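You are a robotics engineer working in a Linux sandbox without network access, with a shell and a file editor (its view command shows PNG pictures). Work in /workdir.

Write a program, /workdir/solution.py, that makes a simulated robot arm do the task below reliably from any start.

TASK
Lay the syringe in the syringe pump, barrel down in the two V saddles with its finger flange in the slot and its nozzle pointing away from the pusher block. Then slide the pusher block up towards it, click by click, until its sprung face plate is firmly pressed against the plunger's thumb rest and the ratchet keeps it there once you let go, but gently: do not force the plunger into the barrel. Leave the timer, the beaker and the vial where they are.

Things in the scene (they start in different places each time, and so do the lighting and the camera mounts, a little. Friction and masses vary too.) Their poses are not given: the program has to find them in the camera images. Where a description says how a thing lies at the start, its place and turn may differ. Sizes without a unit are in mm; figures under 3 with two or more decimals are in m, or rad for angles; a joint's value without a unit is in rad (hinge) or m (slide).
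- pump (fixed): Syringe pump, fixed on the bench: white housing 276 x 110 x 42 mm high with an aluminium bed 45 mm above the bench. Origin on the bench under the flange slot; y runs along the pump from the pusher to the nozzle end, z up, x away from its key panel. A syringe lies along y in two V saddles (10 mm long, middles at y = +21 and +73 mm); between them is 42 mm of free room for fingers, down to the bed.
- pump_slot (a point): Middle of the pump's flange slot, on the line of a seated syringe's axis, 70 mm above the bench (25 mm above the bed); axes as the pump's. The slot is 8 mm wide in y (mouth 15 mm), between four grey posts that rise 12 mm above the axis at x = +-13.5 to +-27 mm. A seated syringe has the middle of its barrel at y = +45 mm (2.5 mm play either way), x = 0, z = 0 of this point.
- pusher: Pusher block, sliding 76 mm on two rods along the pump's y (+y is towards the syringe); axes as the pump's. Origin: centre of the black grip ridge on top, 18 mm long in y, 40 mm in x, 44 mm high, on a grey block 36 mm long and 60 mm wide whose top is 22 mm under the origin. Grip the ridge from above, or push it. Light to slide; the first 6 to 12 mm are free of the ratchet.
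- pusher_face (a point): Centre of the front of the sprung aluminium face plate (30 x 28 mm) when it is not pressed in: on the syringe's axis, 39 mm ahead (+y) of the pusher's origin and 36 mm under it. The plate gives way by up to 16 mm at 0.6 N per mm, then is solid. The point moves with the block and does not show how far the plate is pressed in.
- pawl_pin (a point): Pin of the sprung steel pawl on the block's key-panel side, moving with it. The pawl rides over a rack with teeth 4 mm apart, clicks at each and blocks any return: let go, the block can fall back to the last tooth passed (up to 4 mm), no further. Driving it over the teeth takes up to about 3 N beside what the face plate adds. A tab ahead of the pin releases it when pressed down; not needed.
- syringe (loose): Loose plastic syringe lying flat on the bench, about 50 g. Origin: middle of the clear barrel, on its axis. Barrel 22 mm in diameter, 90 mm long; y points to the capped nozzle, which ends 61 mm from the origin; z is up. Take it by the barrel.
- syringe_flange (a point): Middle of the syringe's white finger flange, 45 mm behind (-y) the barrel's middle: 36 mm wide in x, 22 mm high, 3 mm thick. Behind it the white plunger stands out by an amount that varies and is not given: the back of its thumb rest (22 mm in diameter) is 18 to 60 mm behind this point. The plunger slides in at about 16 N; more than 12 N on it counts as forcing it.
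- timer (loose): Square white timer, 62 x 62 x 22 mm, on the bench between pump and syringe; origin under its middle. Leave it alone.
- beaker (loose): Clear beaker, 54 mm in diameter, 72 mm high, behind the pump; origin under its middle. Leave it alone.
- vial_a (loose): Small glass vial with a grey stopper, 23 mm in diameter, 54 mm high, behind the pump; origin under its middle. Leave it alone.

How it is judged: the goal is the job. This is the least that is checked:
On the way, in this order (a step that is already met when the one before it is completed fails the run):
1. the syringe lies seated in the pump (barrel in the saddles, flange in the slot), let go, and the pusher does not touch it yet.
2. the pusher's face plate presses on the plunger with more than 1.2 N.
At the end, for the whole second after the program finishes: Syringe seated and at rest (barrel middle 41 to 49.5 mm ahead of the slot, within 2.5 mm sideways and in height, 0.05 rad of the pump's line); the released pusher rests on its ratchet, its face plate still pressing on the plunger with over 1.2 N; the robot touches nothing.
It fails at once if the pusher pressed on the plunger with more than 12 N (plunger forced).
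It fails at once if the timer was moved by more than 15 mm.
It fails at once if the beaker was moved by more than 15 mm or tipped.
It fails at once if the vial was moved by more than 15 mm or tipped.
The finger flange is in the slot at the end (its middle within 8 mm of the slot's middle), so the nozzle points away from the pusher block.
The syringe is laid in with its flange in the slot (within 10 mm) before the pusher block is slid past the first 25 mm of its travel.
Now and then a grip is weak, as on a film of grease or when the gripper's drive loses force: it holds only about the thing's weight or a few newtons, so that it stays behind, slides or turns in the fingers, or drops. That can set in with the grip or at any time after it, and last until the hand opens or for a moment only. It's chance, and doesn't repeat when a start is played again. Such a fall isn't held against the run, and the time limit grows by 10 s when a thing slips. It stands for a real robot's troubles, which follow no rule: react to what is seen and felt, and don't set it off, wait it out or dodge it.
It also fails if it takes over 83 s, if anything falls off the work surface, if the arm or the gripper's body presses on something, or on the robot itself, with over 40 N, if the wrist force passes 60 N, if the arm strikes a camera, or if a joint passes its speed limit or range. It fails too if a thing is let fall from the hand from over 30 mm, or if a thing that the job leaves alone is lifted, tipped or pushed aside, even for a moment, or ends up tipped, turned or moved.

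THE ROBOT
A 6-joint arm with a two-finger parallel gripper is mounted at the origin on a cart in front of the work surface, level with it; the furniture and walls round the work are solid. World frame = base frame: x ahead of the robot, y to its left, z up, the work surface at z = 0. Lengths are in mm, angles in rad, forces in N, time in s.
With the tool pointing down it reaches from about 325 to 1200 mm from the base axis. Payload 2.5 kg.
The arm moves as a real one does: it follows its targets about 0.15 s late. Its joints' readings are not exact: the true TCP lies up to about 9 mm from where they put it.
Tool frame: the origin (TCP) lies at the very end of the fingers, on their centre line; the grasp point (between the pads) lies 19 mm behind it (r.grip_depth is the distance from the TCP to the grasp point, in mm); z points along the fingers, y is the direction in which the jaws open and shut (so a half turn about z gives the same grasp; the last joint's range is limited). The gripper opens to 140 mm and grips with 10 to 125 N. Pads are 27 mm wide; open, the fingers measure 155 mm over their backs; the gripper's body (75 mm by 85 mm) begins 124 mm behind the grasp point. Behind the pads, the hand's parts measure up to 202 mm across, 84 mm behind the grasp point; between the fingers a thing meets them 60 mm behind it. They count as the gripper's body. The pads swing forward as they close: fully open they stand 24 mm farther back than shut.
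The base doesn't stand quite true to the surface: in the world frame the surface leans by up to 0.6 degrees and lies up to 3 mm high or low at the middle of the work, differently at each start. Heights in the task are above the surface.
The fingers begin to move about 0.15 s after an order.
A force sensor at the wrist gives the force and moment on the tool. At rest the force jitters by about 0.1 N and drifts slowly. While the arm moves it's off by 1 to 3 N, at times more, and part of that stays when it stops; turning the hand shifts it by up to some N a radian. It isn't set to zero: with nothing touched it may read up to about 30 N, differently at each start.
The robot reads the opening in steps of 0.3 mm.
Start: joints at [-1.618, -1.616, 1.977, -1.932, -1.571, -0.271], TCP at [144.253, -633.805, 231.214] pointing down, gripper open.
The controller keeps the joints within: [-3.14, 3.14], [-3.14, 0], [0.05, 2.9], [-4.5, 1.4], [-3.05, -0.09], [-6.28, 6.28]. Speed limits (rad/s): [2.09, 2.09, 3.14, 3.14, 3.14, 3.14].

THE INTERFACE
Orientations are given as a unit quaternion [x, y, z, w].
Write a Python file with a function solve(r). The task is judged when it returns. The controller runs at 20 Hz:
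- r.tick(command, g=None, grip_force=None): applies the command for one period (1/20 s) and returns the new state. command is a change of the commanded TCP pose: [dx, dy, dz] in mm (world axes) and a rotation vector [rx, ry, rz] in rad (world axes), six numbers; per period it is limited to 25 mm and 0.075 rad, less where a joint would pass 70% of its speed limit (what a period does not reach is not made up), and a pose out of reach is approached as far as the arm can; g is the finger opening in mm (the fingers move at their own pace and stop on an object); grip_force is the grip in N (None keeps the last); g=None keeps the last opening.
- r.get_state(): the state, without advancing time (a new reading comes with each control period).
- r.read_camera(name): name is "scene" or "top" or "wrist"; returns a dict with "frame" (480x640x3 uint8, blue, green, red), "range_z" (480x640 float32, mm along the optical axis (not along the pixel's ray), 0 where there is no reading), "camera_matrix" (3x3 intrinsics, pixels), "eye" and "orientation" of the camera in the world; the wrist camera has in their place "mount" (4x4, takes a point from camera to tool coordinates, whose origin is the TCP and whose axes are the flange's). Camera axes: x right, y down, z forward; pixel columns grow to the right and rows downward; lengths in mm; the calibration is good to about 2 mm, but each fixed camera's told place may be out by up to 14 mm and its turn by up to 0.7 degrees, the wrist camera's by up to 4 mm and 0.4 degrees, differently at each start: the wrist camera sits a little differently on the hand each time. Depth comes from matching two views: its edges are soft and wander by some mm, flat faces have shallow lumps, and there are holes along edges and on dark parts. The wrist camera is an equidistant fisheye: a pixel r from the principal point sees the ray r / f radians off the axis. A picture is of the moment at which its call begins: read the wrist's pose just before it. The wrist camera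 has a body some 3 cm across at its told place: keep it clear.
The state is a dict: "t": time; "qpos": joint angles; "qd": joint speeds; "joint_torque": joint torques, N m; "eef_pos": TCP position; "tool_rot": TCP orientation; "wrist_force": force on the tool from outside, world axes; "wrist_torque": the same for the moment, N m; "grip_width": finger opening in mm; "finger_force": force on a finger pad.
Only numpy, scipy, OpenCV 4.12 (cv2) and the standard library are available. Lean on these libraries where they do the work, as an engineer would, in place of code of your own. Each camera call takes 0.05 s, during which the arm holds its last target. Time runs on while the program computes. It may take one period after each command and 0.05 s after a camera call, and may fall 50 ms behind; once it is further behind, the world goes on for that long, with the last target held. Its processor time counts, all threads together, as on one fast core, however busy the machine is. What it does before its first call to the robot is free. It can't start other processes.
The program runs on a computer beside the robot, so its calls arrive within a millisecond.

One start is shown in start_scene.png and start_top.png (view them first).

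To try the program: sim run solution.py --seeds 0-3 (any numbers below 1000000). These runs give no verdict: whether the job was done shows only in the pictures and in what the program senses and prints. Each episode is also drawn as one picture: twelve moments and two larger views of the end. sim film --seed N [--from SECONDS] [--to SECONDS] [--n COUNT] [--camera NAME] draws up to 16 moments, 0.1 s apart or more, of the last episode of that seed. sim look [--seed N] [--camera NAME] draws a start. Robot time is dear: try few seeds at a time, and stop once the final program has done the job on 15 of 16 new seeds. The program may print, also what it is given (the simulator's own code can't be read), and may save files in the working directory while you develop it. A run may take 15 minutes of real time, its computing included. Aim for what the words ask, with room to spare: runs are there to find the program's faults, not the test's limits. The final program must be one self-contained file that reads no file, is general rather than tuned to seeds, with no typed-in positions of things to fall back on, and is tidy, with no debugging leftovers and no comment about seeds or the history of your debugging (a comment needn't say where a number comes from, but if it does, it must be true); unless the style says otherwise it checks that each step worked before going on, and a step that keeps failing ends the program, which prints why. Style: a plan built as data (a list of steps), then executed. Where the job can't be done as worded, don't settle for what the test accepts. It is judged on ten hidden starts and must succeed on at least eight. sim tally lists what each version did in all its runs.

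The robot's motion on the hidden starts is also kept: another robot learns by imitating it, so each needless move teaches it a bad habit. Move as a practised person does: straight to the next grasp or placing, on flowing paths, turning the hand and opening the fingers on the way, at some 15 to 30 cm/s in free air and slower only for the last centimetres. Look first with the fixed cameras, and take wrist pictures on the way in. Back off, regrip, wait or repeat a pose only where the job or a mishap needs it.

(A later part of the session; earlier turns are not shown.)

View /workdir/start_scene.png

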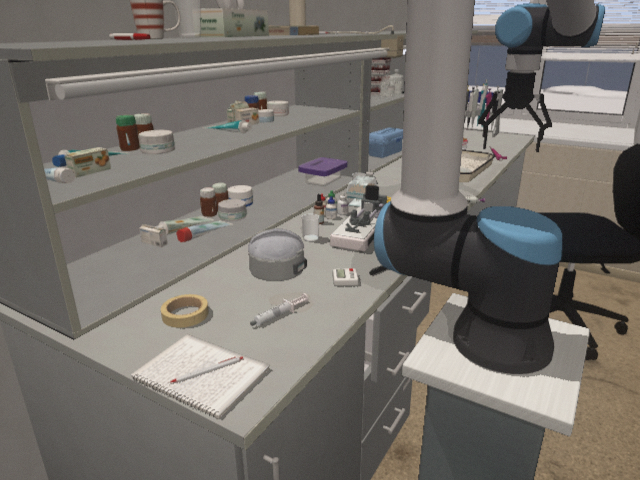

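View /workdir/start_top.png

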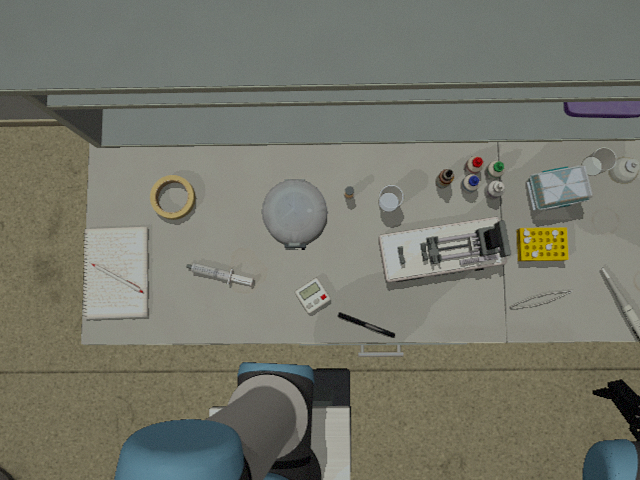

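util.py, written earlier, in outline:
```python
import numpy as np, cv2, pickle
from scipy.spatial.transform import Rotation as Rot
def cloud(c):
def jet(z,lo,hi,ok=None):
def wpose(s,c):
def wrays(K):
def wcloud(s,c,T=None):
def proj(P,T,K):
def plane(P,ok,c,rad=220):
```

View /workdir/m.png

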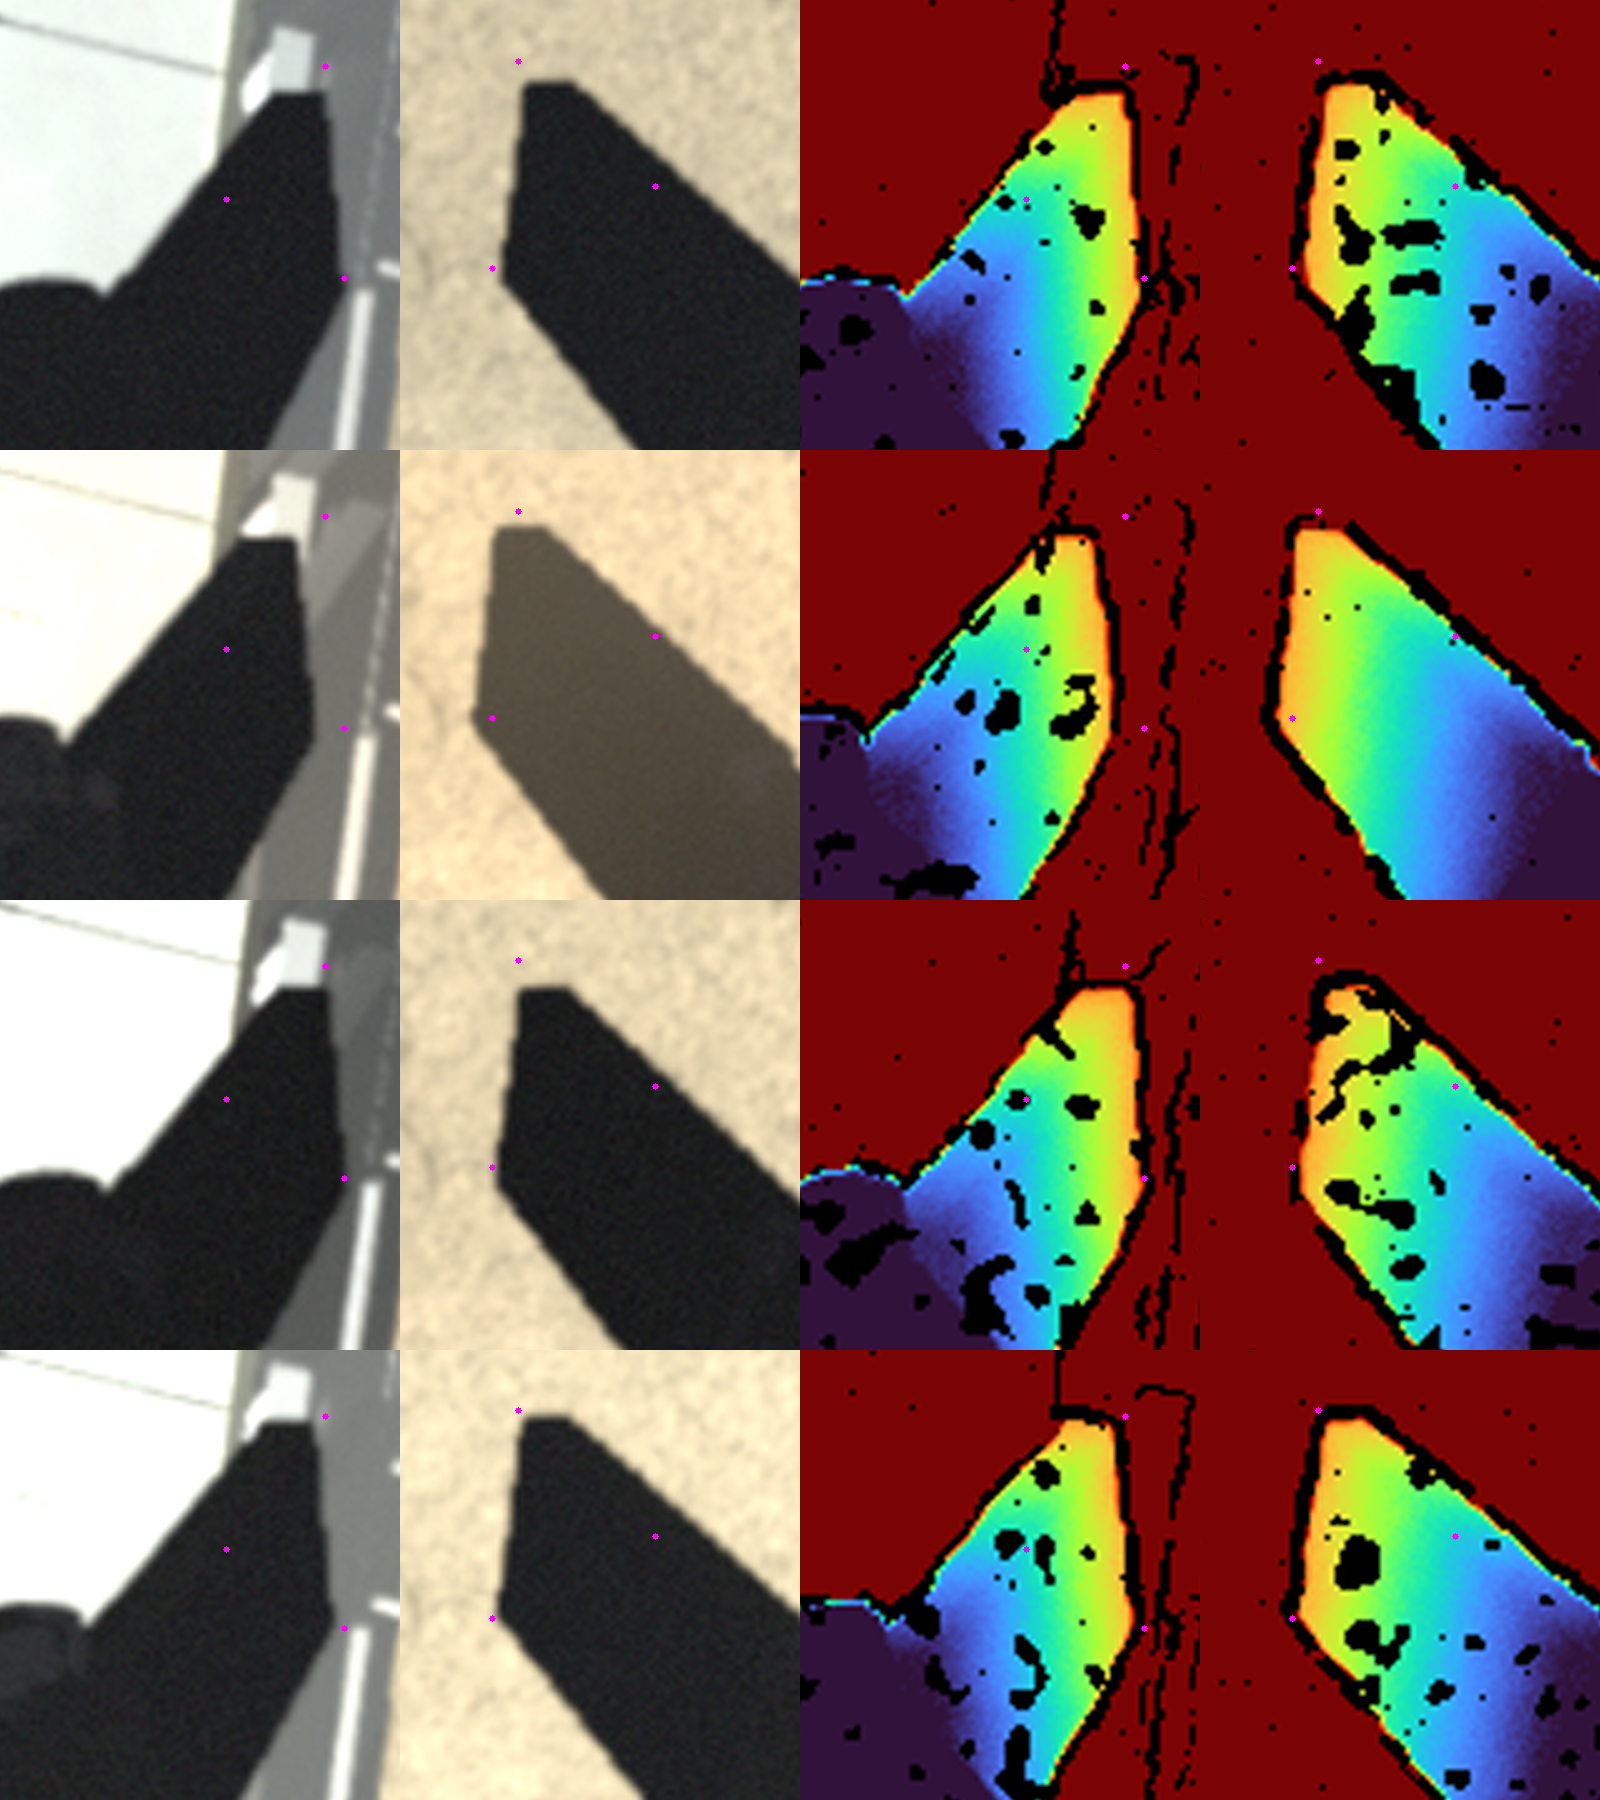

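```bash
cd /workdir; cat > cal.py <<'E'
from util import *
from scipy.optimize import minimize
from scipy.ndimage import map_coordinates
import time
np.set_printoptions(precision=2,suppress=True,linewidth=200)
def model(w,half,back):
    pts=[];nr=[]
    for s in(-1,1):
        for x in np.linspace(-9,9,8): pts.append([x,s*half,-back]);nr.append([0,-s,0])
        for y in np.linspace(1,4,6): pts.append([w,s*(half+y),-back]);nr.append([1,0,0])
        for z in np.linspace(4,24,6): pts.append([-w,s*half,-back-z]);nr.append([-.7,-s*.7,0])
    return np.array(pts),np.array(nr)
for n in (72711,22072,47731,85657):
  L=[(pickle.load(open('data/g%d.pkl'%n,'rb'))['wrist'],70,24)]
  if n!=85657:
    L+=[(c,s['grip_width']/2,0) for t,s,c in pickle.load(open('data/e%d.pkl'%n,'rb'))['shots'] if t in('mov','pump170')]
  for c,half,back in L:
    g=np.log(cv2.GaussianBlur(cv2.cvtColor(c['frame'],6).astype(np.float32),(0,0),.8)+60)
    def cost(p):
        a,b=model(p[3],half,back);uv=proj(np.stack([a+b*.7,a-b*.7])+p[:3],c['mount'],c['camera_matrix'])
        v=map_coordinates(g,[uv[...,1],uv[...,0]],order=1);return (v[1]-v[0]).mean()
    p=min((np.array([x,y,0,12.5]) for x in np.arange(-6,6.1) for y in np.arange(-6,6.1)),key=cost)
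    o=minimize(cost,p,method='Nelder-Mead',options=dict(initial_simplex=np.vstack([p,p+np.eye(4)*.7])))
    P=wcloud(None,c,c['mount'])[c['range_z']>0]-o.x[:3];ys=[]
    for s in(-1,1):
        k=(abs(P[:,0])<8)&(abs(P[:,1]-s*half)<5)&(P[:,2]<-back-8)&(P[:,2]>-back-40);ys.append(np.median(P[k,1]) if k.any() else 0)
        k=(abs(P[:,0])<8)&(abs(P[:,1]-ys[-1])<1)&(abs(P[:,2]+back)<15);ys.append(np.percentile(P[k,2],95) if k.any() else 0)
    print(n,round(half,1),o.x,round(o.fun,2),np.array(ys))
E
python3 cal.py
```

```text
72711 70 [-1.34  0.34 -2.36 12.61] -0.43 [-69.82 -26.18  70.13 -24.56]
72711 11.0 [-1.64  0.87 -2.92 12.8 ] -0.54 [ 0.    0.   10.46 -1.06]
72711 30.0 [-0.19  0.04 -9.18 12.55] -0.54 [-29.75  10.03  30.16   0.72]
22072 70 [-0.96 -3.4  -1.77 12.55] -0.37 [-69.71 -25.53  69.95 -26.51]
22072 11.0 [ 0.66 -3.57 -7.95 13.29] -0.32 [-11.45   9.7   11.32  12.15]
22072 30.0 [-0.25 -3.56 -7.24 12.76] -0.36 [-29.61   3.44  30.15  -1.76]
47731 70 [-2.03  0.12 -1.33 12.9 ] -0.43 [-70.04 -25.64  70.15 -24.82]
47731 11.0 [-0.78  0.25 -7.08 13.16] -0.54 [-11.18  13.76  10.83   3.45]
47731 30.0 [-0.99 -0.08 -8.06 12.61] -0.55 [-30.14   8.14  30.35   3.94]
85657 70 [ 1.09 -0.64 -3.23 12.77] -0.48 [-69.84 -25.29  69.97 -25.04]
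```

```bash
cd /workdir; cat > solution.py <<'E'
"""Lay a syringe in a syringe pump and ratchet the pusher up against its plunger.

The job is the list PLAN at the end of the file; solve() executes it.
Units are mm, rad, N and s. Poses are 4x4 matrices. The syringe's frame has its
origin in the finger flange and the slot's frame in the middle of the slot, both
with y towards the nozzle and z up, so the two coincide when the syringe is seated.
"""
from collections import Counter, namedtuple

import cv2
import numpy as np
from scipy import ndimage, optimize
from scipy.spatial.transform import Rotation

# Syringe
BARREL_RADIUS = 11.0
BARREL_LENGTH = 90.0
GRASP_Y = 46.0             # from the flange; puts the pads between the saddles
TIP_BELOW_AXIS = 7.5

# Pump
AXIS_HEIGHT = 70.0         # of a seated syringe, above the bench
BED_Z = -25.0              # this and the following are in the slot's frame
POST_X, POST_Y, POST_Z = 20.25, 7.5, 12.0
ROD_X, ROD_Z = 20.0, -13.0
BLOCK_TOP_Z = 14.0
RIDGE_TOP_Z = 58.0
HOUSING_FRONT_Y = 110.0
FLANGE_PLAY = 2.5
FACE_TO_RIDGE_BACK = 48.0
FACE_TO_BLOCK_BACK = 57.0
PLATE_RATE = 0.6           # N per mm
PRESS_DEPTH = 11.0         # of the plate's 16 mm; the ratchet gives back up to 4
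PUSH_FORCE_LIMIT = 11.5

# Robot
PERIOD = 0.05
PAD_HALF_WIDTH = 13.5
GRIP_FORCE = 40.0
OPEN_TO_GRASP, OPEN_TO_RELEASE, OPEN_TO_PUSH = 56.0, 42.0, 14.0
FREE_SPEED, NEAR_SPEED, TURN_SPEED = 270.0, 160.0, 1.1
INNER_REACH = 380.0
LOOK_HEIGHT = 125.0
UP = np.array([0.0, 0.0, 1.0])


class StepFailed(Exception):
    """A step did not work; resume names the step to go on from (None: the plan's)."""

    def __init__(self, why, resume=None):
        super().__init__(why)
        self.resume = resume


# ---------------------------------------------------------------- geometry

def unit(v):
    return v / np.linalg.norm(v)


def make_pose(position, rotation=np.eye(3)):
    pose = np.eye(4)
    pose[:3, :3], pose[:3, 3] = rotation, position
    return pose


def frame_along(origin, y_axis, up=UP):
    y = unit(np.asarray(y_axis, float))
    x = unit(np.cross(y, up))
    return make_pose(origin, np.column_stack([x, y, np.cross(x, y)]))


def shifted(pose, x=0.0, y=0.0, z=0.0):
    return pose @ make_pose([x, y, z])


def at_height(pose, z):
    return make_pose([*pose[:2, 3], z], pose[:3, :3])


def hand_at(frame, y, z):
    """The tool pointing down at (0, y, z) of frame: jaws along x, camera towards -y."""
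    return frame @ make_pose([0, y, z], [[0, -1, 0], [-1, 0, 0], [0, 0, -1]])


def relative(frame, pose):
    return np.linalg.inv(frame) @ pose


def to_local(frame, points):
    return (points - frame[:3, 3].astype(np.float32)) @ frame[:3, :3].astype(np.float32)


def difference(a, b):
    """Translation and rotation vector, in world axes, that take pose a to pose b."""
    turn = Rotation.from_matrix(b[:3, :3] @ a[:3, :3].T).as_rotvec()
    return b[:3, 3] - a[:3, 3], turn


def crop(points, x=None, y=None, z=None):
    for axis, limits in enumerate((x, y, z)):
        if limits is not None:
            points = points[(points[:, axis] > limits[0]) & (points[:, axis] < limits[1])]
    return points


# ---------------------------------------------------------------- motion

class Stroke(namedtuple("Stroke", "start ramp cruise shift turn")):
    """A straight move with smooth speed ramps. Overlapping strokes add up to a curve."""

    @property
    def end(self):
        return self.start + self.cruise + self.ramp

    def progress(self, t):
        def ramped(dt):
            u = min(max(dt / self.ramp, 0.0), 1.0)
            return self.ramp * (u ** 3 - u ** 4 / 2) + max(dt - self.ramp, 0.0)
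        return (ramped(t - self.start) - ramped(t - self.start - self.cruise)) / self.cruise


class Arm:
    """Streams strokes to the controller; more can be added while the arm moves."""

    def __init__(self, robot):
        self.robot = robot
        self.opening = self.grip_force = None
        self.clock = 0.0
        self.strokes = []
        self.origin = self.goal = self.sent = self.pose

    @property
    def pose(self):
        state = self.robot.get_state()
        return make_pose(state["eef_pos"], Rotation.from_quat(state["tool_rot"]).as_matrix())

    @property
    def width(self):
        return self.robot.get_state()["grip_width"]

    @property
    def force(self):
        return np.asarray(self.robot.get_state()["wrist_force"])

    @property
    def time_left(self):
        return max([s.end - self.clock for s in self.strokes] + [0.0])

    def move(self, goal, speed=FREE_SPEED, overlap=0.4, ramp=0.4):
        """Queue a stroke to goal that sets in overlap seconds before the others end."""
        shift, turn = difference(self.goal, goal)
        cruise = max(np.linalg.norm(shift) / speed, np.linalg.norm(turn) / TURN_SPEED, ramp)
        start = self.clock + max(self.time_left - overlap, 0.0)
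        self.strokes.append(Stroke(start, ramp, cruise, shift, turn))
        self.goal = goal

    def travel(self, goal, overlap=0.4):
        """A move in free air, bowed outwards if it would pass too close to the base."""
        shift, turn = difference(self.goal, goal)
        start = self.goal[:3, 3]
        share = -(start[:2] @ shift[:2]) / max(shift[:2] @ shift[:2], 1.0)
        via = start + share * shift
        if 0.2 < share < 0.8 and np.linalg.norm(via[:2]) < INNER_REACH:
            via[:2] = INNER_REACH * unit(via[:2])
            rotation = Rotation.from_rotvec(share * turn).as_matrix() @ self.goal[:3, :3]
            self.move(make_pose(via, rotation), overlap=overlap)
            self.move(goal)
        else:
            self.move(goal, overlap=overlap)

    def correct(self, goal):
        """Bend the motion under way so that it ends at goal."""
        self.move(goal, NEAR_SPEED, overlap=np.inf, ramp=max(self.time_left / 2, 0.15))

    def stop(self, at=None):
        """Drop the queued strokes and hold the last target, or the pose given."""
        self.strokes = []
        self.origin = self.goal = self.sent if at is None else at

    def tick(self):
        self.clock += PERIOD
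        target = self.origin.copy()
        for stroke in self.strokes:
            share = stroke.progress(self.clock)
            target[:3, 3] += share * stroke.shift
            target[:3, :3] = cv2.Rodrigues(share * stroke.turn)[0] @ target[:3, :3]
        if self.time_left == 0.0:
            self.stop(at=self.goal)
        shift, turn = difference(self.sent, target)
        scale = 1.0 / max(1.0, np.linalg.norm(shift) / 20.0, np.linalg.norm(turn) / 0.07)
        self.sent = make_pose(self.sent[:3, 3] + scale * shift,
                              cv2.Rodrigues(scale * turn)[0] @ self.sent[:3, :3])
        self.robot.tick(scale * np.r_[shift, turn], g=self.opening, grip_force=self.grip_force)

    def run(self, leave=0.0, until=lambda: False):
        """Move until leave seconds of motion remain; True if until() came first."""
        while self.time_left > leave:
            self.tick()
            if until():
                return True
        return False

    def settle(self, tolerance=0.6, until=lambda: False):
        """Finish the motion and let the arm catch up; True if until() came first."""
        if self.run(until=until):
            return True
        for _ in range(8):
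            if np.linalg.norm(self.pose[:3, 3] - self.goal[:3, 3]) < tolerance:
                break
            self.tick()
            if until():
                return True
        return False

    def set_fingers(self, opening, force=None):
        """Order an opening and wait until the fingers reach it or stop on something."""
        self.opening, self.grip_force = opening, force
        widths = []
        for _ in range(30):
            self.tick()
            widths.append(self.width)
            if abs(widths[-1] - opening) < 2 or (len(widths) > 5 and np.ptp(widths[-3:]) < 0.4):
                break

    def mean_force(self, periods):
        readings = []
        for _ in range(periods):
            self.tick()
            readings.append(self.force)
        return np.mean(readings, axis=0)


# ---------------------------------------------------------------- cameras

class WristCamera:
    """The fisheye on the hand. Its mount is corrected from a view of the open fingers."""

    def __init__(self, arm):
        self.arm = arm
        shot = arm.robot.read_camera("wrist")
        self.matrix = np.asarray(shot["camera_matrix"], float)
        self.mount = np.array(shot["mount"], float)
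        self.rays = pixel_rays(shot)
        angle = np.hypot(self.rays[..., :1], self.rays[..., 1:2]) + 1e-9
        self.rays[..., :2] *= np.tan(angle) / angle
        self.mount[:3, 3] -= self.fingertip_offset(shot["frame"])

    def project(self, points):
        seen = to_local(self.mount, points).reshape(1, -1, 3)
        pixels = cv2.fisheye.distortPoints(seen[..., :2] / seen[..., 2:], self.matrix, np.zeros(4))
        return pixels.reshape(points.shape[:-1] + (2,))

    def fingertip_offset(self, frame):
        """How far from their true place, in tool axes, the fully open pads are seen."""
        half_gap, tip_z, half_width = 70.0, -24.0, 13.0
        outline = []  # a point of the pads' silhouette and its outward direction
        for s in (-1, 1):
            outline += [(x, s * half_gap, tip_z, 0, -s, 0) for x in np.linspace(-9, 9, 8)]
            outline += [(half_width, s * (half_gap + y), tip_z, 1, 0, 0)
                        for y in np.linspace(1, 4, 6)]
            outline += [(-half_width, s * half_gap, tip_z - z, -0.7, -0.7 * s, 0)
                        for z in np.linspace(4, 24, 6)]
        edge, outward = np.hsplit(np.array(outline), 2)
        probes = np.stack([edge - 0.7 * outward, edge + 0.7 * outward])
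        grey = cv2.cvtColor(frame, cv2.COLOR_BGR2GRAY).astype(np.float32)
        grey = cv2.GaussianBlur(grey, (0, 0), 0.8)

        def cost(offsets):
            pixels = self.project(probes + offsets[..., None, None, :])
            level = ndimage.map_coordinates(grey, [pixels[..., 1], pixels[..., 0]], order=1)
            return np.arcsinh((level[..., 0, :] - level[..., 1, :]) / 8).mean(axis=-1)

        grid = np.mgrid[-6:7, -6:7, -3:4:3].reshape(3, -1).T.astype(float)
        first = grid[np.argmin(cost(grid))]
        simplex = np.vstack([first, first + 0.7 * np.eye(3)])
        return optimize.minimize(cost, first, method="Nelder-Mead",
                                 options=dict(initial_simplex=simplex, xatol=0.1, fatol=0.01)).x

    def look(self):
        """World points of the present view, and the tool's pose when it was taken."""
        tool = self.arm.pose
        depth = self.arm.robot.read_camera("wrist")["range_z"]
        points = cv2.transform(self.rays * depth[..., None], (tool @ self.mount)[:3])
        valid = (depth > 150) & (depth < 650)
        return np.compress(valid.ravel(), points.reshape(-1, 3), axis=0), tool


def pixel_rays(shot):
    k = shot["camera_matrix"]
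    rows, cols = shot["range_z"].shape
    rays = np.ones((rows, cols, 3), np.float32)
    rays[..., 0] = (np.arange(cols) - k[0][2]) / k[0][0]
    rays[..., 1] = (np.arange(rows)[:, None] - k[1][2]) / k[1][1]
    return rays


def top_view(robot):
    """Per pixel of the top camera: world x, y and the height above the bench."""
    shot = robot.read_camera("top")
    depth = cv2.medianBlur(shot["range_z"], 3)
    camera = make_pose(shot["eye"], Rotation.from_quat(shot["orientation"]).as_matrix())
    view = cv2.transform(pixel_rays(shot) * depth[..., None], camera[:3])
    plane = fit_bench(view[::6, ::6].reshape(-1, 3)).astype(np.float32)
    view[..., 2] -= plane[0] * view[..., 0] + plane[1] * view[..., 1] + plane[2]
    return view


# ---------------------------------------------------------------- perception

Blob = namedtuple("Blob", "centre axis length width points")
Syringe = namedtuple("Syringe", "pose plunger")  # plunger: flange to back of thumb rest


def fit_bench(points):
    """Coefficients (a, b, c) of the bench's plane z = a x + b y + c."""
    points = crop(points, z=(-35, 35)).astype(float)
    if len(points) < 100:
        raise StepFailed("the bench is not in view")
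    design = np.c_[points[:, :2], np.ones(len(points))]
    plane = np.array([0.0, 0.0, np.median(points[:, 2])])
    for band in (12, 7, 4, 3):
        near = np.abs(design @ plane - points[:, 2]) < band
        plane = np.linalg.lstsq(design[near], points[near, 2], rcond=None)[0]
    return plane


def bench_frame(points, guess):
    """The frame on the bench under the pose guess, with the same heading."""
    xy, heading = guess[:2, 3], guess[:2, 1]
    sample = points[::40]
    plane = fit_bench(sample[np.linalg.norm(sample[:, :2] - xy, axis=1) < 180])
    return frame_along([*xy, plane @ [*xy, 1]], [*heading, plane[:2] @ heading],
                       up=[-plane[0], -plane[1], 1])


def blobs(view, mask, min_pixels):
    labels, _ = ndimage.label(mask, np.ones((3, 3)))
    for index, box in enumerate(ndimage.find_objects(labels), 1):
        points = view[box][labels[box] == index]
        if len(points) >= min_pixels:
            mean, axes = cv2.PCACompute(points[:, :2].astype(float), None)
            length, width = np.ptp((points[:, :2] - mean) @ axes.T, axis=0)
            yield Blob(mean[0], axes[0], length, width, points)


def spot_pump(view):
    """Rough slot frame from the top view: the housing, whose tall end is the pusher's."""
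    found = [b for b in blobs(view, (view[..., 2] > 36) & (view[..., 2] < 150), 2000)
             if 250 < b.length < 340 and 90 < b.width < 180
             and abs(np.median(b.points[:, 2]) - (AXIS_HEIGHT + BED_Z)) < 8]
    if not found:
        return None
    pump = min(found, key=lambda b: abs(b.length - 276) + abs(b.width - 110))
    tall_end = crop(pump.points, z=(80, 150))[:, :2].mean(axis=0)
    axis = pump.axis * np.sign((pump.centre - tall_end) @ pump.axis)
    front = np.percentile((pump.points[:, :2] - pump.centre) @ axis, 99)
    return frame_along([*(pump.centre + (front - HOUSING_FRONT_Y) * axis), AXIS_HEIGHT],
                       [*axis, 0])


def spot_syringe(view):
    """The slender blob of the top view that has the syringe's size."""
    height = np.clip(view[..., 2], 0, 200)
    slender = cv2.morphologyEx(height, cv2.MORPH_TOPHAT, np.ones((15, 15), np.uint8))
    found = [b for b in blobs(view, (slender > 8) & (height < 45), 120)
             if 95 < b.length < 185 and 18 < b.width < 52
             and 16 < np.percentile(b.points[:, 2], 90) < 30]
    return min(found, key=lambda b: abs(b.length - 140), default=None)


def spot_change(view, before):
    """The largest low thing of the top view that was not there before."""
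    height = view[..., 2]
    risen = height - cv2.dilate(before[..., 2].copy(), np.ones((3, 3), np.uint8))
    mask = ndimage.binary_opening((risen > 7) & (height > 7) & (height < 110), np.ones((3, 3)))
    return max(blobs(view, mask, 60), key=lambda b: len(b.points), default=None)


def height_map(points, reach, cell):
    """Highest point in each cell of a square round the origin; -inf where there is none."""
    size = int(2 * reach / cell) + 1
    points = crop(points, (-reach, reach), (-reach, reach))
    index = np.rint((points[:, :2] + reach) / cell).astype(int)
    heights = np.full(size * size, -np.inf, np.float32)
    np.maximum.at(heights, index[:, 0] * size + index[:, 1], points[:, 2])
    return heights.reshape(size, size)


def barrel_candidates(points, reach, count=5):
    """Frames in the middle of the straight, barrel-wide ridges near the origin, best first."""
    cell, extent = 2.0, reach + 46
    heights = np.maximum(height_map(points, extent, cell), 0)
    heights = cv2.morphologyEx(heights, cv2.MORPH_CLOSE, np.ones((3, 3), np.uint8))
    raised = cv2.morphologyEx(heights, cv2.MORPH_TOPHAT, np.ones((17, 17), np.uint8)) > 12
    cells = np.argwhere(ndimage.binary_erosion(raised, iterations=2))
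    cells = cells[(np.abs(cells * cell - extent).max(axis=1) < reach) & (cells.sum(axis=1) % 2 == 0)]
    if not len(cells):
        return
    yaws = np.arange(0, np.pi, np.pi / 36)
    along, across = np.linspace(-36, 36, 7, dtype=np.float32), np.array([0, -6, 6, -17, 17])
    offsets = np.exp(1j * yaws)[:, None, None] * (along + 1j * across[:, None]) / cell
    offsets = (np.rint(offsets.real) * len(heights) + np.rint(offsets.imag)).astype(int)
    samples = heights.ravel()[(cells @ [len(heights), 1])[:, None, None, None] + offsets]
    crest = samples[:, :, 0].mean(axis=-1)
    slope = np.clip(samples[:, :, 0] @ along / (along @ along), -0.7, 0.7)
    drop = (crest[..., None] + slope[..., None] * along)[:, :, None] - samples
    cost = (np.minimum(np.abs(drop[:, :, 0]), 5).sum(axis=-1)
            + np.minimum(np.abs(drop[:, :, 1:3] - 1.5), 5).sum(axis=(-2, -1))
            + np.clip(12 - drop[:, :, 3:], 0, 4).sum(axis=(-2, -1)))
    for _ in range(count):
        i, j = np.unravel_index(np.argmin(cost), cost.shape)
        if not np.isfinite(cost[i, j]):
            return
        yield frame_along([*(cells[i] * cell - extent), crest[i, j] - BARREL_RADIUS],
                          [np.cos(yaws[j]), np.sin(yaws[j]), slope[i, j]])
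        cost[np.linalg.norm(cells - cells[i], axis=1) * cell < 16] = np.inf


def fit_barrel(points, middle):
    """Put the frame middle on the axis of the barrel near it; None if there is none."""
    def radial_error(q, p):
        return np.hypot(p[:, 0] - q[0] - q[1] * p[:, 1],
                        p[:, 2] - q[2] - q[3] * p[:, 1]) - BARREL_RADIUS

    for band in ((-2, 24), (5, 14)):
        top = crop(to_local(middle, points), (-8.5, 8.5), (-36, 36), band).astype(float)
        if len(top) < 150:
            return None
        fit = optimize.least_squares(radial_error, [0, 0, np.median(top[:, 2]) - 10, 0],
                                     args=(top[::len(top) // 400 + 1],), loss="soft_l1",
                                     x_scale=[1, 0.03, 1, 0.03], max_nfev=12)
        x, yaw, z, pitch = fit.x
        middle = middle @ frame_along([x, 0, z], [yaw, 1, pitch])
    return middle if np.median(np.abs(fit.fun)) < 1.0 and np.ptp(top[:, 1]) > 40 else None


def thumb_rest(local):
    """y of the back of the thumb rest, from points in the syringe's frame; None if unseen."""
    y = np.sort(crop(local, (-7, 7), (-66, -10), (5, 14))[:, 1])
    if len(y) < 20:
        return None
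    dense = y[:-8][y[8:] - y[:-8] < 1.0]
    return float(dense[0]) if len(dense) else None


def fit_syringe(points, middle, either_way=False):
    """The syringe whose barrel lies near the frame middle; None if there is none."""
    points = crop(points, *[(c - 125, c + 125) for c in middle[:2, 3]])
    points = points[np.abs(to_local(middle, points)[:, 0]) < 35]
    middle = fit_barrel(points, middle)
    if middle is None:
        return None
    best, best_support = None, 3
    for frame in [middle, middle @ np.diag([-1.0, -1, 1, 1])][:1 + either_way]:
        wings = crop(to_local(frame, points), (-18, 18), (-62, -28), (4, 15))
        wings = wings[np.abs(wings[:, 0]) > 11]
        stations = np.arange(-60.0, -30.0, 0.5)
        distance = np.abs(wings[:, 1] - stations[:, None])
        weight = (distance < 2) - 1.0 * ((distance > 2.5) & (distance < 4.5))
        support = np.minimum(weight @ (wings[:, 0] < 0), weight @ (wings[:, 0] > 0))
        peak = np.argmax(support)
        if support[peak] > best_support:
            best = shifted(frame, y=np.median(wings[distance[peak] < 3, 1]))
            best_support = support[peak]
    thumb = None if best is None else thumb_rest(to_local(best, points))
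    return None if thumb is None else Syringe(best, -thumb)


def find_syringe(points, tool, guess, reach):
    """Search a wrist view for the syringe, within reach of the pose guess."""
    points = crop(points, *[(c - reach - 110, c + reach + 110) for c in guess[:2, 3]],
                  z=(-35, tool[2, 3] - 5))
    bench = bench_frame(points, guess)
    for middle in barrel_candidates(to_local(bench, points), reach):
        syringe = fit_syringe(points, bench @ middle, either_way=True)
        if syringe is not None:
            return syringe
    return None


def find_slot(points, guess):
    """The slot's frame in a wrist view, from the posts, the rods and the bed; or None."""
    slot = shifted(bench_frame(points, guess), z=AXIS_HEIGHT)
    points = crop(points, *[(c - r, c + r) for c, r in zip(slot[:3, 3], (125, 125, 32))])
    reach, post_tops = 70, (POST_Z - 4, POST_Z + 4)
    posts = [(sx * POST_X, sy * POST_Y) for sx in (-1, 1) for sy in (-1, 1)]
    tops = np.isfinite(height_map(crop(to_local(slot, points), z=post_tops), reach, 1.0))
    x, y = np.abs(np.mgrid[-32:33, -16:17])
    pattern = np.where((np.abs(x - POST_X) < 7) & (np.abs(y - POST_Y) < 3), 1.0, -0.3)
    score = cv2.filter2D(tops.astype(np.float32), -1, pattern, borderType=cv2.BORDER_CONSTANT)
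    slot = shifted(slot, *(np.array(np.unravel_index(np.argmax(score), score.shape)) - reach))
    for _ in range(2):
        local = crop(to_local(slot, points), (-45, 45), (-90, 60))
        high = crop(local, z=post_tops)
        seen = [crop(high, (x - 9, x + 9), (y - 6, y + 6)) for x, y in posts]
        rods = crop(local, y=(-88, -15), z=(ROD_Z - 3, ROD_Z + 4))
        rods[:, 0] -= np.sign(rods[:, 0]) * ROD_X
        rods = crop(rods, x=(-7, 7))
        bed = crop(local, y=(-20, 60), z=(BED_Z - 4, BED_Z + 4))
        if min(map(len, seen)) < 20 or len(rods) < 100 or len(bed) < 100:
            return None
        centre = np.mean([np.percentile(p[:, :2], [10, 90], axis=0) for p in seen], axis=(0, 1))
        yaw = np.polyfit(rods[:, 1], rods[:, 0], 1)[0]
        slot = slot @ frame_along([*centre, np.median(bed[:, 2]) - BED_Z], [yaw, 1, 0])
    return slot


def find_face(local):
    """y of the front of the retracted face plate, from points in the slot's frame; or None."""
    top = crop(local, (-13, 13), (-92, -66), (BLOCK_TOP_Z - 3, BLOCK_TOP_Z + 4))
    return float(np.percentile(top[:, 1], 95)) if len(top) > 20 else None


# ---------------------------------------------------------------- steps

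class Job:
    """The robot and what it has found out so far."""

    def __init__(self, robot):
        self.robot = robot
        self.arm = Arm(robot)
        self.camera = WristCamera(self.arm)
        self.first_view = None    # top view of the untouched bench
        self.slot = None          # frame of the pump's slot
        self.guess = None         # rough frame of the barrel's middle ...
        self.search_reach = None  # ... and how far out it may be
        self.syringe = None       # as last seen lying
        self.first_grasp = None   # tool pose over the clear spot the syringe came from
        self.in_hand = None       # the syringe's frame in the tool's
        self.face_y = None        # face plate before the push, in the slot's frame
        self.free_force = None    # wrist reading just before the push

    def grip_lost(self):
        return abs(self.arm.width - 2 * BARREL_RADIUS) > 4

    def check_grip(self):
        if self.grip_lost():
            self.arm.stop()
            raise StepFailed("the syringe slipped out of the fingers", resume="find syringe")

    def look_in_hand(self):
        """Measure how the syringe sits in the fingers, and return the view's points."""
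        self.check_grip()
        points, tool = self.camera.look()
        seen = fit_syringe(points, shifted(tool @ self.in_hand, y=BARREL_LENGTH / 2))
        if seen is not None:
            hand = relative(seen.pose, tool)
            if abs(hand[1, 3] - GRASP_Y) < 5 and hand[2, 3] < -1 and abs(hand[1, 2]) < 0.25:
                self.in_hand = relative(tool, seen.pose)
                return points
        self.arm.stop()
        self.put_back()
        raise StepFailed("the syringe shifted in the fingers", resume="find syringe")

    def put_back(self):
        """Lay the syringe down where it came from, held lightly so that it can level."""
        arm = self.arm
        if np.linalg.norm(arm.goal[:2, 3] - self.first_grasp[:2, 3]) > 60:
            arm.move(at_height(arm.goal, max(arm.goal[2, 3], LOOK_HEIGHT + 40)))
        arm.travel(at_height(self.first_grasp, arm.goal[2, 3]))
        arm.run(leave=0.2, until=self.grip_lost)
        self.check_grip()
        free = arm.force
        arm.grip_force = 10.0
        arm.move(self.first_grasp, 70.0)
        if arm.settle(until=lambda: (arm.force - free)[2] > 10):
            arm.stop(at=arm.pose)
        arm.set_fingers(OPEN_TO_GRASP)

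    def seating_pose(self, above):
        return shifted(self.slot, z=above) @ np.linalg.inv(self.in_hand)

    def pushing_pose(self, face_y, z=RIDGE_TOP_Z - 22):
        """The pads' edges against the back of the ridge when the face point is at face_y."""
        return hand_at(self.slot, face_y - FACE_TO_RIDGE_BACK - PAD_HALF_WIDTH, z)

    def pushed_face_y(self):
        return relative(self.slot, self.arm.pose)[1, 3] + PAD_HALF_WIDTH + FACE_TO_RIDGE_BACK

    def thumb_y(self):
        """The back of the thumb rest once the flange bears on the front posts."""
        return FLANGE_PLAY - self.syringe.plunger

    def resistance(self, force):
        return (self.free_force - force) @ self.slot[:3, 1]


def find_pump(job):
    job.first_view = top_view(job.robot)
    job.slot = spot_pump(job.first_view)
    if job.slot is None:
        raise StepFailed("the top camera shows no pump")


def locate_syringe(job):
    arm = job.arm
    if job.syringe is None:
        blob, job.search_reach = spot_syringe(job.first_view), 60
        if blob is None:
            raise StepFailed("the top camera shows no syringe", resume="find pump")
    else:
        arm.opening = OPEN_TO_GRASP
        blob, job.search_reach = spot_change(top_view(job.robot), job.first_view), 160
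    heading = -arm.goal[:2, 0]
    if blob is None:  # the hand hides it from the top camera
        job.guess = frame_along([*arm.goal[:2, 3], 50], [*heading, 0])
    else:
        axis = blob.axis if blob.axis @ heading > 0 else -blob.axis
        job.guess = frame_along([*blob.centre, np.median(blob.points[:, 2])], [*axis, 0])


def reach_syringe(job):
    arm = job.arm
    arm.opening = OPEN_TO_GRASP
    above = hand_at(job.guess, 0, LOOK_HEIGHT)
    if arm.goal[2, 3] < above[2, 3] - 20:
        arm.move(at_height(arm.goal, above[2, 3]))
    arm.travel(above)
    arm.run(leave=0.15)
    seen = find_syringe(*job.camera.look(), job.guess, job.search_reach)
    if seen is None:
        raise StepFailed("the wrist camera shows no syringe lying flat")
    job.syringe = seen
    grasp = hand_at(seen.pose, GRASP_Y, -TIP_BELOW_AXIS)
    shift, turn = difference(arm.goal, grasp)
    if np.linalg.norm(shift[:2]) > 50 or np.linalg.norm(turn) > 0.3:
        arm.travel(shifted(grasp, z=-LOOK_HEIGHT))
    else:
        arm.correct(at_height(grasp, arm.goal[2, 3]))
    arm.move(grasp, NEAR_SPEED)


def grasp_syringe(job):
    arm = job.arm
    arm.run(leave=0.55)
    points, _ = job.camera.look()
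    job.syringe = fit_syringe(points, shifted(job.syringe.pose, y=BARREL_LENGTH / 2)) or job.syringe
    arm.correct(hand_at(job.syringe.pose, GRASP_Y, -TIP_BELOW_AXIS))
    free = arm.force
    if arm.settle(tolerance=2.0, until=lambda: (arm.force - free)[2] > 8):
        arm.stop(at=shifted(arm.pose, z=-4))
    arm.set_fingers(0.0, GRIP_FORCE)
    if job.grip_lost():
        width = arm.width
        arm.set_fingers(OPEN_TO_GRASP)
        raise StepFailed(f"the fingers closed to {width:.0f} mm, not on the barrel")
    _, y, z = relative(job.syringe.pose, arm.pose)[:3, 3]
    job.in_hand = np.linalg.inv(hand_at(np.eye(4), y, z))
    if job.first_grasp is None:
        job.first_grasp = arm.goal


def carry_to_pump(job):
    arm = job.arm
    start, end = arm.goal, job.seating_pose(above=55)
    way = end[:2, 3] - start[:2, 3]
    beneath = crop(to_local(frame_along([*start[:2, 3], 0], [*way, 0]),
                            job.first_view[::2, ::2].reshape(-1, 3)),
                   (-55, 55), (0, np.linalg.norm(way)), (0, 200))
    height = max(end[2, 3], beneath[:, 2].max(initial=0) + 35, start[2, 3] + 45)
    arm.move(at_height(start, height))
    lift_time = arm.time_left
    arm.travel(at_height(end, height), overlap=lift_time - 0.3)
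    arm.run(leave=arm.time_left - 0.55, until=job.grip_lost)
    job.look_in_hand()
    arm.run(leave=0.3, until=job.grip_lost)


def line_up(job):
    slot = find_slot(job.look_in_hand(), job.slot)
    if slot is None:
        job.arm.move(shifted(job.slot, y=45, z=60) @ np.linalg.inv(job.in_hand), NEAR_SPEED)
        job.arm.settle()
        raise StepFailed("the wrist camera does not show the pump's slot")
    job.slot = slot
    job.arm.correct(job.seating_pose(above=36))
    job.arm.run(until=job.grip_lost)


def seat_syringe(job):
    arm = job.arm
    job.look_in_hand()
    arm.move(job.seating_pose(above=6), 70.0, ramp=0.25)
    arm.move(job.seating_pose(above=-2), 15.0, overlap=0.25, ramp=0.25)
    free = arm.mean_force(4)
    if arm.settle(until=lambda: (arm.force - free)[2] > 4 or job.grip_lost()):
        arm.stop(at=arm.pose)
    height = relative(job.slot, arm.pose @ job.in_hand)[2, 3]
    if height > 5 and not job.grip_lost():
        arm.move(job.seating_pose(above=45), NEAR_SPEED)
        arm.settle()
        raise StepFailed(f"the syringe met something {height:.0f} mm above its seat")
    arm.set_fingers(OPEN_TO_RELEASE)


def check_seated(job):
    arm = job.arm
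    arm.move(hand_at(job.slot, GRASP_Y, RIDGE_TOP_Z + 20), 200.0)
    arm.run(leave=0.35)
    local = crop(to_local(job.slot, job.camera.look()[0]), (-30, 30), (-130, 120))
    barrel = fit_barrel(local, make_pose([0, BARREL_LENGTH / 2, 0]))
    thumb = thumb_rest(local)
    if (barrel is None or thumb is None or np.abs(barrel[[0, 2], 3]).max() > 2.5
            or np.abs(barrel[[0, 2], 1]).max() > 0.05
            or abs(thumb + job.syringe.plunger) > FLANGE_PLAY + 2.5):
        raise StepFailed("the syringe is not seated in the pump")
    job.face_y = find_face(local)
    if job.face_y is None:
        raise StepFailed("the wrist camera does not show the face plate", resume="check seating")


def get_behind_pusher(job):
    arm = job.arm
    arm.move(job.pushing_pose(job.face_y - 7, z=RIDGE_TOP_Z + 20))
    arm.run(leave=0.7)
    arm.opening = OPEN_TO_PUSH
    arm.move(job.pushing_pose(job.face_y - 7), NEAR_SPEED, overlap=0.3, ramp=0.35)
    free = arm.force
    if arm.settle(tolerance=1.5, until=lambda: (arm.force - free)[2] > 10):
        arm.stop(at=arm.pose)
        arm.move(shifted(arm.goal, z=-40), NEAR_SPEED)
        arm.run()
        raise StepFailed("the fingers met something on the way down behind the pusher")
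    job.free_force = arm.mean_force(3)


def push_pusher(job):
    arm = job.arm
    if job.pushed_face_y() < job.thumb_y() - 2:
        arm.move(job.pushing_pose(job.thumb_y() - 2), 40.0, ramp=0.25)
    arm.move(job.pushing_pose(job.thumb_y() + PRESS_DEPTH), 12.0, overlap=0.25, ramp=0.25)
    if arm.settle(until=lambda: job.resistance(arm.force) > PUSH_FORCE_LIMIT):
        arm.stop(at=arm.pose)
    force = job.resistance(arm.mean_force(3))
    depth = job.pushed_face_y() - job.thumb_y()
    if depth < PRESS_DEPTH - 3.5 or force < PLATE_RATE * PRESS_DEPTH / 2:
        raise StepFailed(f"the pusher resists with {force:.1f} N, the plate {depth:.1f} mm in")


def let_go(job):
    arm = job.arm
    clear_y = job.pushed_face_y() - 9
    arm.move(job.pushing_pose(clear_y), 25.0, ramp=0.2)
    arm.move(job.pushing_pose(clear_y, z=RIDGE_TOP_Z + 80), 200.0, overlap=0.15)
    arm.settle(tolerance=3.0)


def check_ratchet(job):
    local = to_local(job.slot, job.camera.look()[0])
    expected = job.thumb_y() + PRESS_DEPTH - FACE_TO_BLOCK_BACK
    block = crop(local, (-28, 28), (expected - 25, expected + 12), (BLOCK_TOP_Z - 2.5, BLOCK_TOP_Z + 2.5))
    if len(block) < 50:
        raise StepFailed("the pusher did not stay where it was pushed")
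    depth = np.percentile(block[:, 1], 3) + FACE_TO_BLOCK_BACK - job.thumb_y()
    if depth < 4:
        raise StepFailed(f"the ratchet holds the face plate only {depth:.1f} mm in")
    print(f"The ratchet holds the face plate {depth:.1f} mm in: about {PLATE_RATE * depth:.1f} N.")


# ---------------------------------------------------------------- plan

Step = namedtuple("Step", "name action on_failure")
MAX_FAILURES = 3

PLAN = [
    Step("find pump", find_pump, on_failure="find pump"),
    Step("find syringe", locate_syringe, on_failure="find syringe"),
    Step("reach syringe", reach_syringe, on_failure="find syringe"),
    Step("grasp syringe", grasp_syringe, on_failure="find syringe"),
    Step("carry to pump", carry_to_pump, on_failure="find syringe"),
    Step("line up", line_up, on_failure="line up"),
    Step("seat syringe", seat_syringe, on_failure="line up"),
    Step("check seating", check_seated, on_failure="find syringe"),
    Step("get behind pusher", get_behind_pusher, on_failure="check seating"),
    Step("push", push_pusher, on_failure="push"),
    Step("let go", let_go, on_failure="let go"),
    Step("check ratchet", check_ratchet, on_failure="get behind pusher"),
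]


def solve(r):
    job = Job(r)
    names = [step.name for step in PLAN]
    failures = Counter()
    index = 0
    while index < len(PLAN):
        step = PLAN[index]
        try:
            step.action(job)
            index += 1
        except StepFailed as failure:
            failures[step.name] += 1
            print(f"Step '{step.name}' failed: {failure}.")
            if failures[step.name] > MAX_FAILURES:
                print(f"Giving up: step '{step.name}' keeps failing.")
                return
            index = names.index(failure.resume or step.on_failure)
    print("Done: the syringe is seated and the pusher presses on its plunger.")
E
cat > off.py <<'E'
import os;os.environ['OMP_NUM_THREADS']=os.environ['OPENBLAS_NUM_THREADS']='1'
import pickle,time,numpy as np,solution as S,cv2
cv2.setNumThreads(1)
np.set_printoptions(precision=3,suppress=True,linewidth=200)
class F:
    def get_state(s):return s.s
    def read_camera(s,n):return s.c[n]
def T(f,*a):
    t=time.process_time();o=f(*a);print('   [%s %.0f ms]'%(f.__name__,1e3*(time.process_time()-t)),end='');return o
if __name__=='__main__':
 for n in (72711,22072,47731):
    g=pickle.load(open('data/g%d.pkl'%n,'rb'));r=F();r.s=g['s'];r.c=g
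    j=T(S.Job,r);print(g['wrist']['mount'][:3,3]-j.camera.mount[:3,3])
    T(S.find_pump,j);T(S.locate_syringe,j);print(j.slot[:3,3],j.slot[:3,1],j.guess[:3,3],j.guess[:3,1])
    for t,s,c in pickle.load(open('data/e%d.pkl'%n,'rb'))['shots'][1:]:
        r.s=s;r.c={'wrist':c};P,tool=T(j.camera.look)
        if t[0]=='p':
            o=T(S.find_slot,P,j.slot);print(t,o is not None and (o[:3,3],o[:3,1],S.find_face(S.to_local(o,P))))
        else:
            o=T(S.find_syringe,P,tool,j.guess,60);print(t,o and (o.pose[:3,3],o.pose[:3,1],o.plunger))
E
python3 off.py
```

```text
   [Job 23 ms][-1.387  0.32  -2.232]
   [find_pump 19 ms]   [locate_syringe 8 ms][ 473.253 -269.598   70.   ] [0.208 0.978 0.   ] [433.751 204.639  15.932] [-0.401  0.916  0.   ]
   [look 7 ms]   [find_slot 15 ms]pump170 (array([ 474.896, -274.695,   76.928]), array([ 0.193,  0.981, -0.001]), -73.85665130615234)
   [look 5 ms]   [find_slot 17 ms]pump110 (array([ 474.382, -274.571,   76.5  ]), array([ 0.189,  0.982, -0.001]), -73.89283752441406)
   [look 5 ms]   [find_syringe 25 ms]mov (array([442.559, 174.305,  19.025]), array([-0.423,  0.906,  0.005]), 36.0734977722168)
   [look 5 ms]   [find_syringe 29 ms]syr150 (array([442.967, 176.891,  19.669]), array([-0.428,  0.904,  0.005]), 36.107295989990234)
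   [look 4 ms]   [find_syringe 30 ms]mov2 (array([442.443, 176.084,  19.356]), array([-0.419,  0.908,  0.002]), 36.152278900146484)
   [look 5 ms]   [find_syringe 35 ms]syr60 (array([442.368, 176.206,  19.296]), array([-0.418,  0.909, -0.002]), 36.385372161865234)
   [Job 18 ms][-0.943 -3.355 -1.87 ]
   [find_pump 12 ms]   [locate_syringe 6 ms][ 485.837 -334.867   70.   ] [-0.178  0.984  0.   ] [436.461 123.896  16.025] [0.343 0.939 0.   ]
   [look 6 ms]   [find_slot 14 ms]pump170 (array([ 500.869, -357.639,   75.788]), array([-0.186,  0.983, -0.008]), -78.93865203857422)
   [look 6 ms]   [find_slot 18 ms]pump110 (array([ 500.936, -357.49 ,   75.349]), array([-0.182,  0.983, -0.008]), -79.03741455078125)
   [look 4 ms]   [find_syringe 22 ms]mov (array([439.735,  73.101,  15.891]), array([ 0.369,  0.93 , -0.002]), 36.595951080322266)
   [look 5 ms]   [find_syringe 26 ms]syr150 (array([440.979,  75.488,  15.959]), array([0.371, 0.929, 0.003]), 36.592227935791016)
   [look 4 ms]   [find_syringe 25 ms]mov2 (array([440.749,  75.193,  15.473]), array([0.37 , 0.929, 0.003]), 36.4297981262207)
   [look 4 ms]   [find_syringe 28 ms]syr60 (array([440.581,  75.403,  15.369]), array([ 0.372,  0.928, -0.   ]), 36.11382293701172)
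   [Job 13 ms][-2.089  0.113 -0.575]
   [find_pump 10 ms]   [locate_syringe 5 ms][ 546.389 -326.943   70.   ] [0.192 0.981 0.   ] [437.141 198.436  15.031] [0.203 0.979 0.   ]
   [look 13 ms]   [find_slot 11 ms]pump170 (array([ 543.598, -333.85 ,   72.368]), array([ 0.159,  0.987, -0.001]), -76.22581481933594)
   [look 3 ms]   [find_slot 13 ms]pump110 (array([ 543.871, -333.551,   72.131]), array([ 0.164,  0.986, -0.001]), -76.11212158203125)
   [look 4 ms]   [find_syringe 50 ms]mov None
   [look 3 ms]   [find_syringe 23 ms]syr150 (array([425.174, 164.853,  15.557]), array([0.232, 0.973, 0.008]), 48.224361419677734)
   [look 5 ms]   [find_syringe 20 ms]mov2 (array([425.361, 164.664,  15.204]), array([0.228, 0.974, 0.008]), 48.47091293334961)
   [look 3 ms]   [find_syringe 31 ms]syr60 (array([426.043, 164.477,  15.06 ]), array([0.222, 0.975, 0.009]), 48.111839294433594)
```

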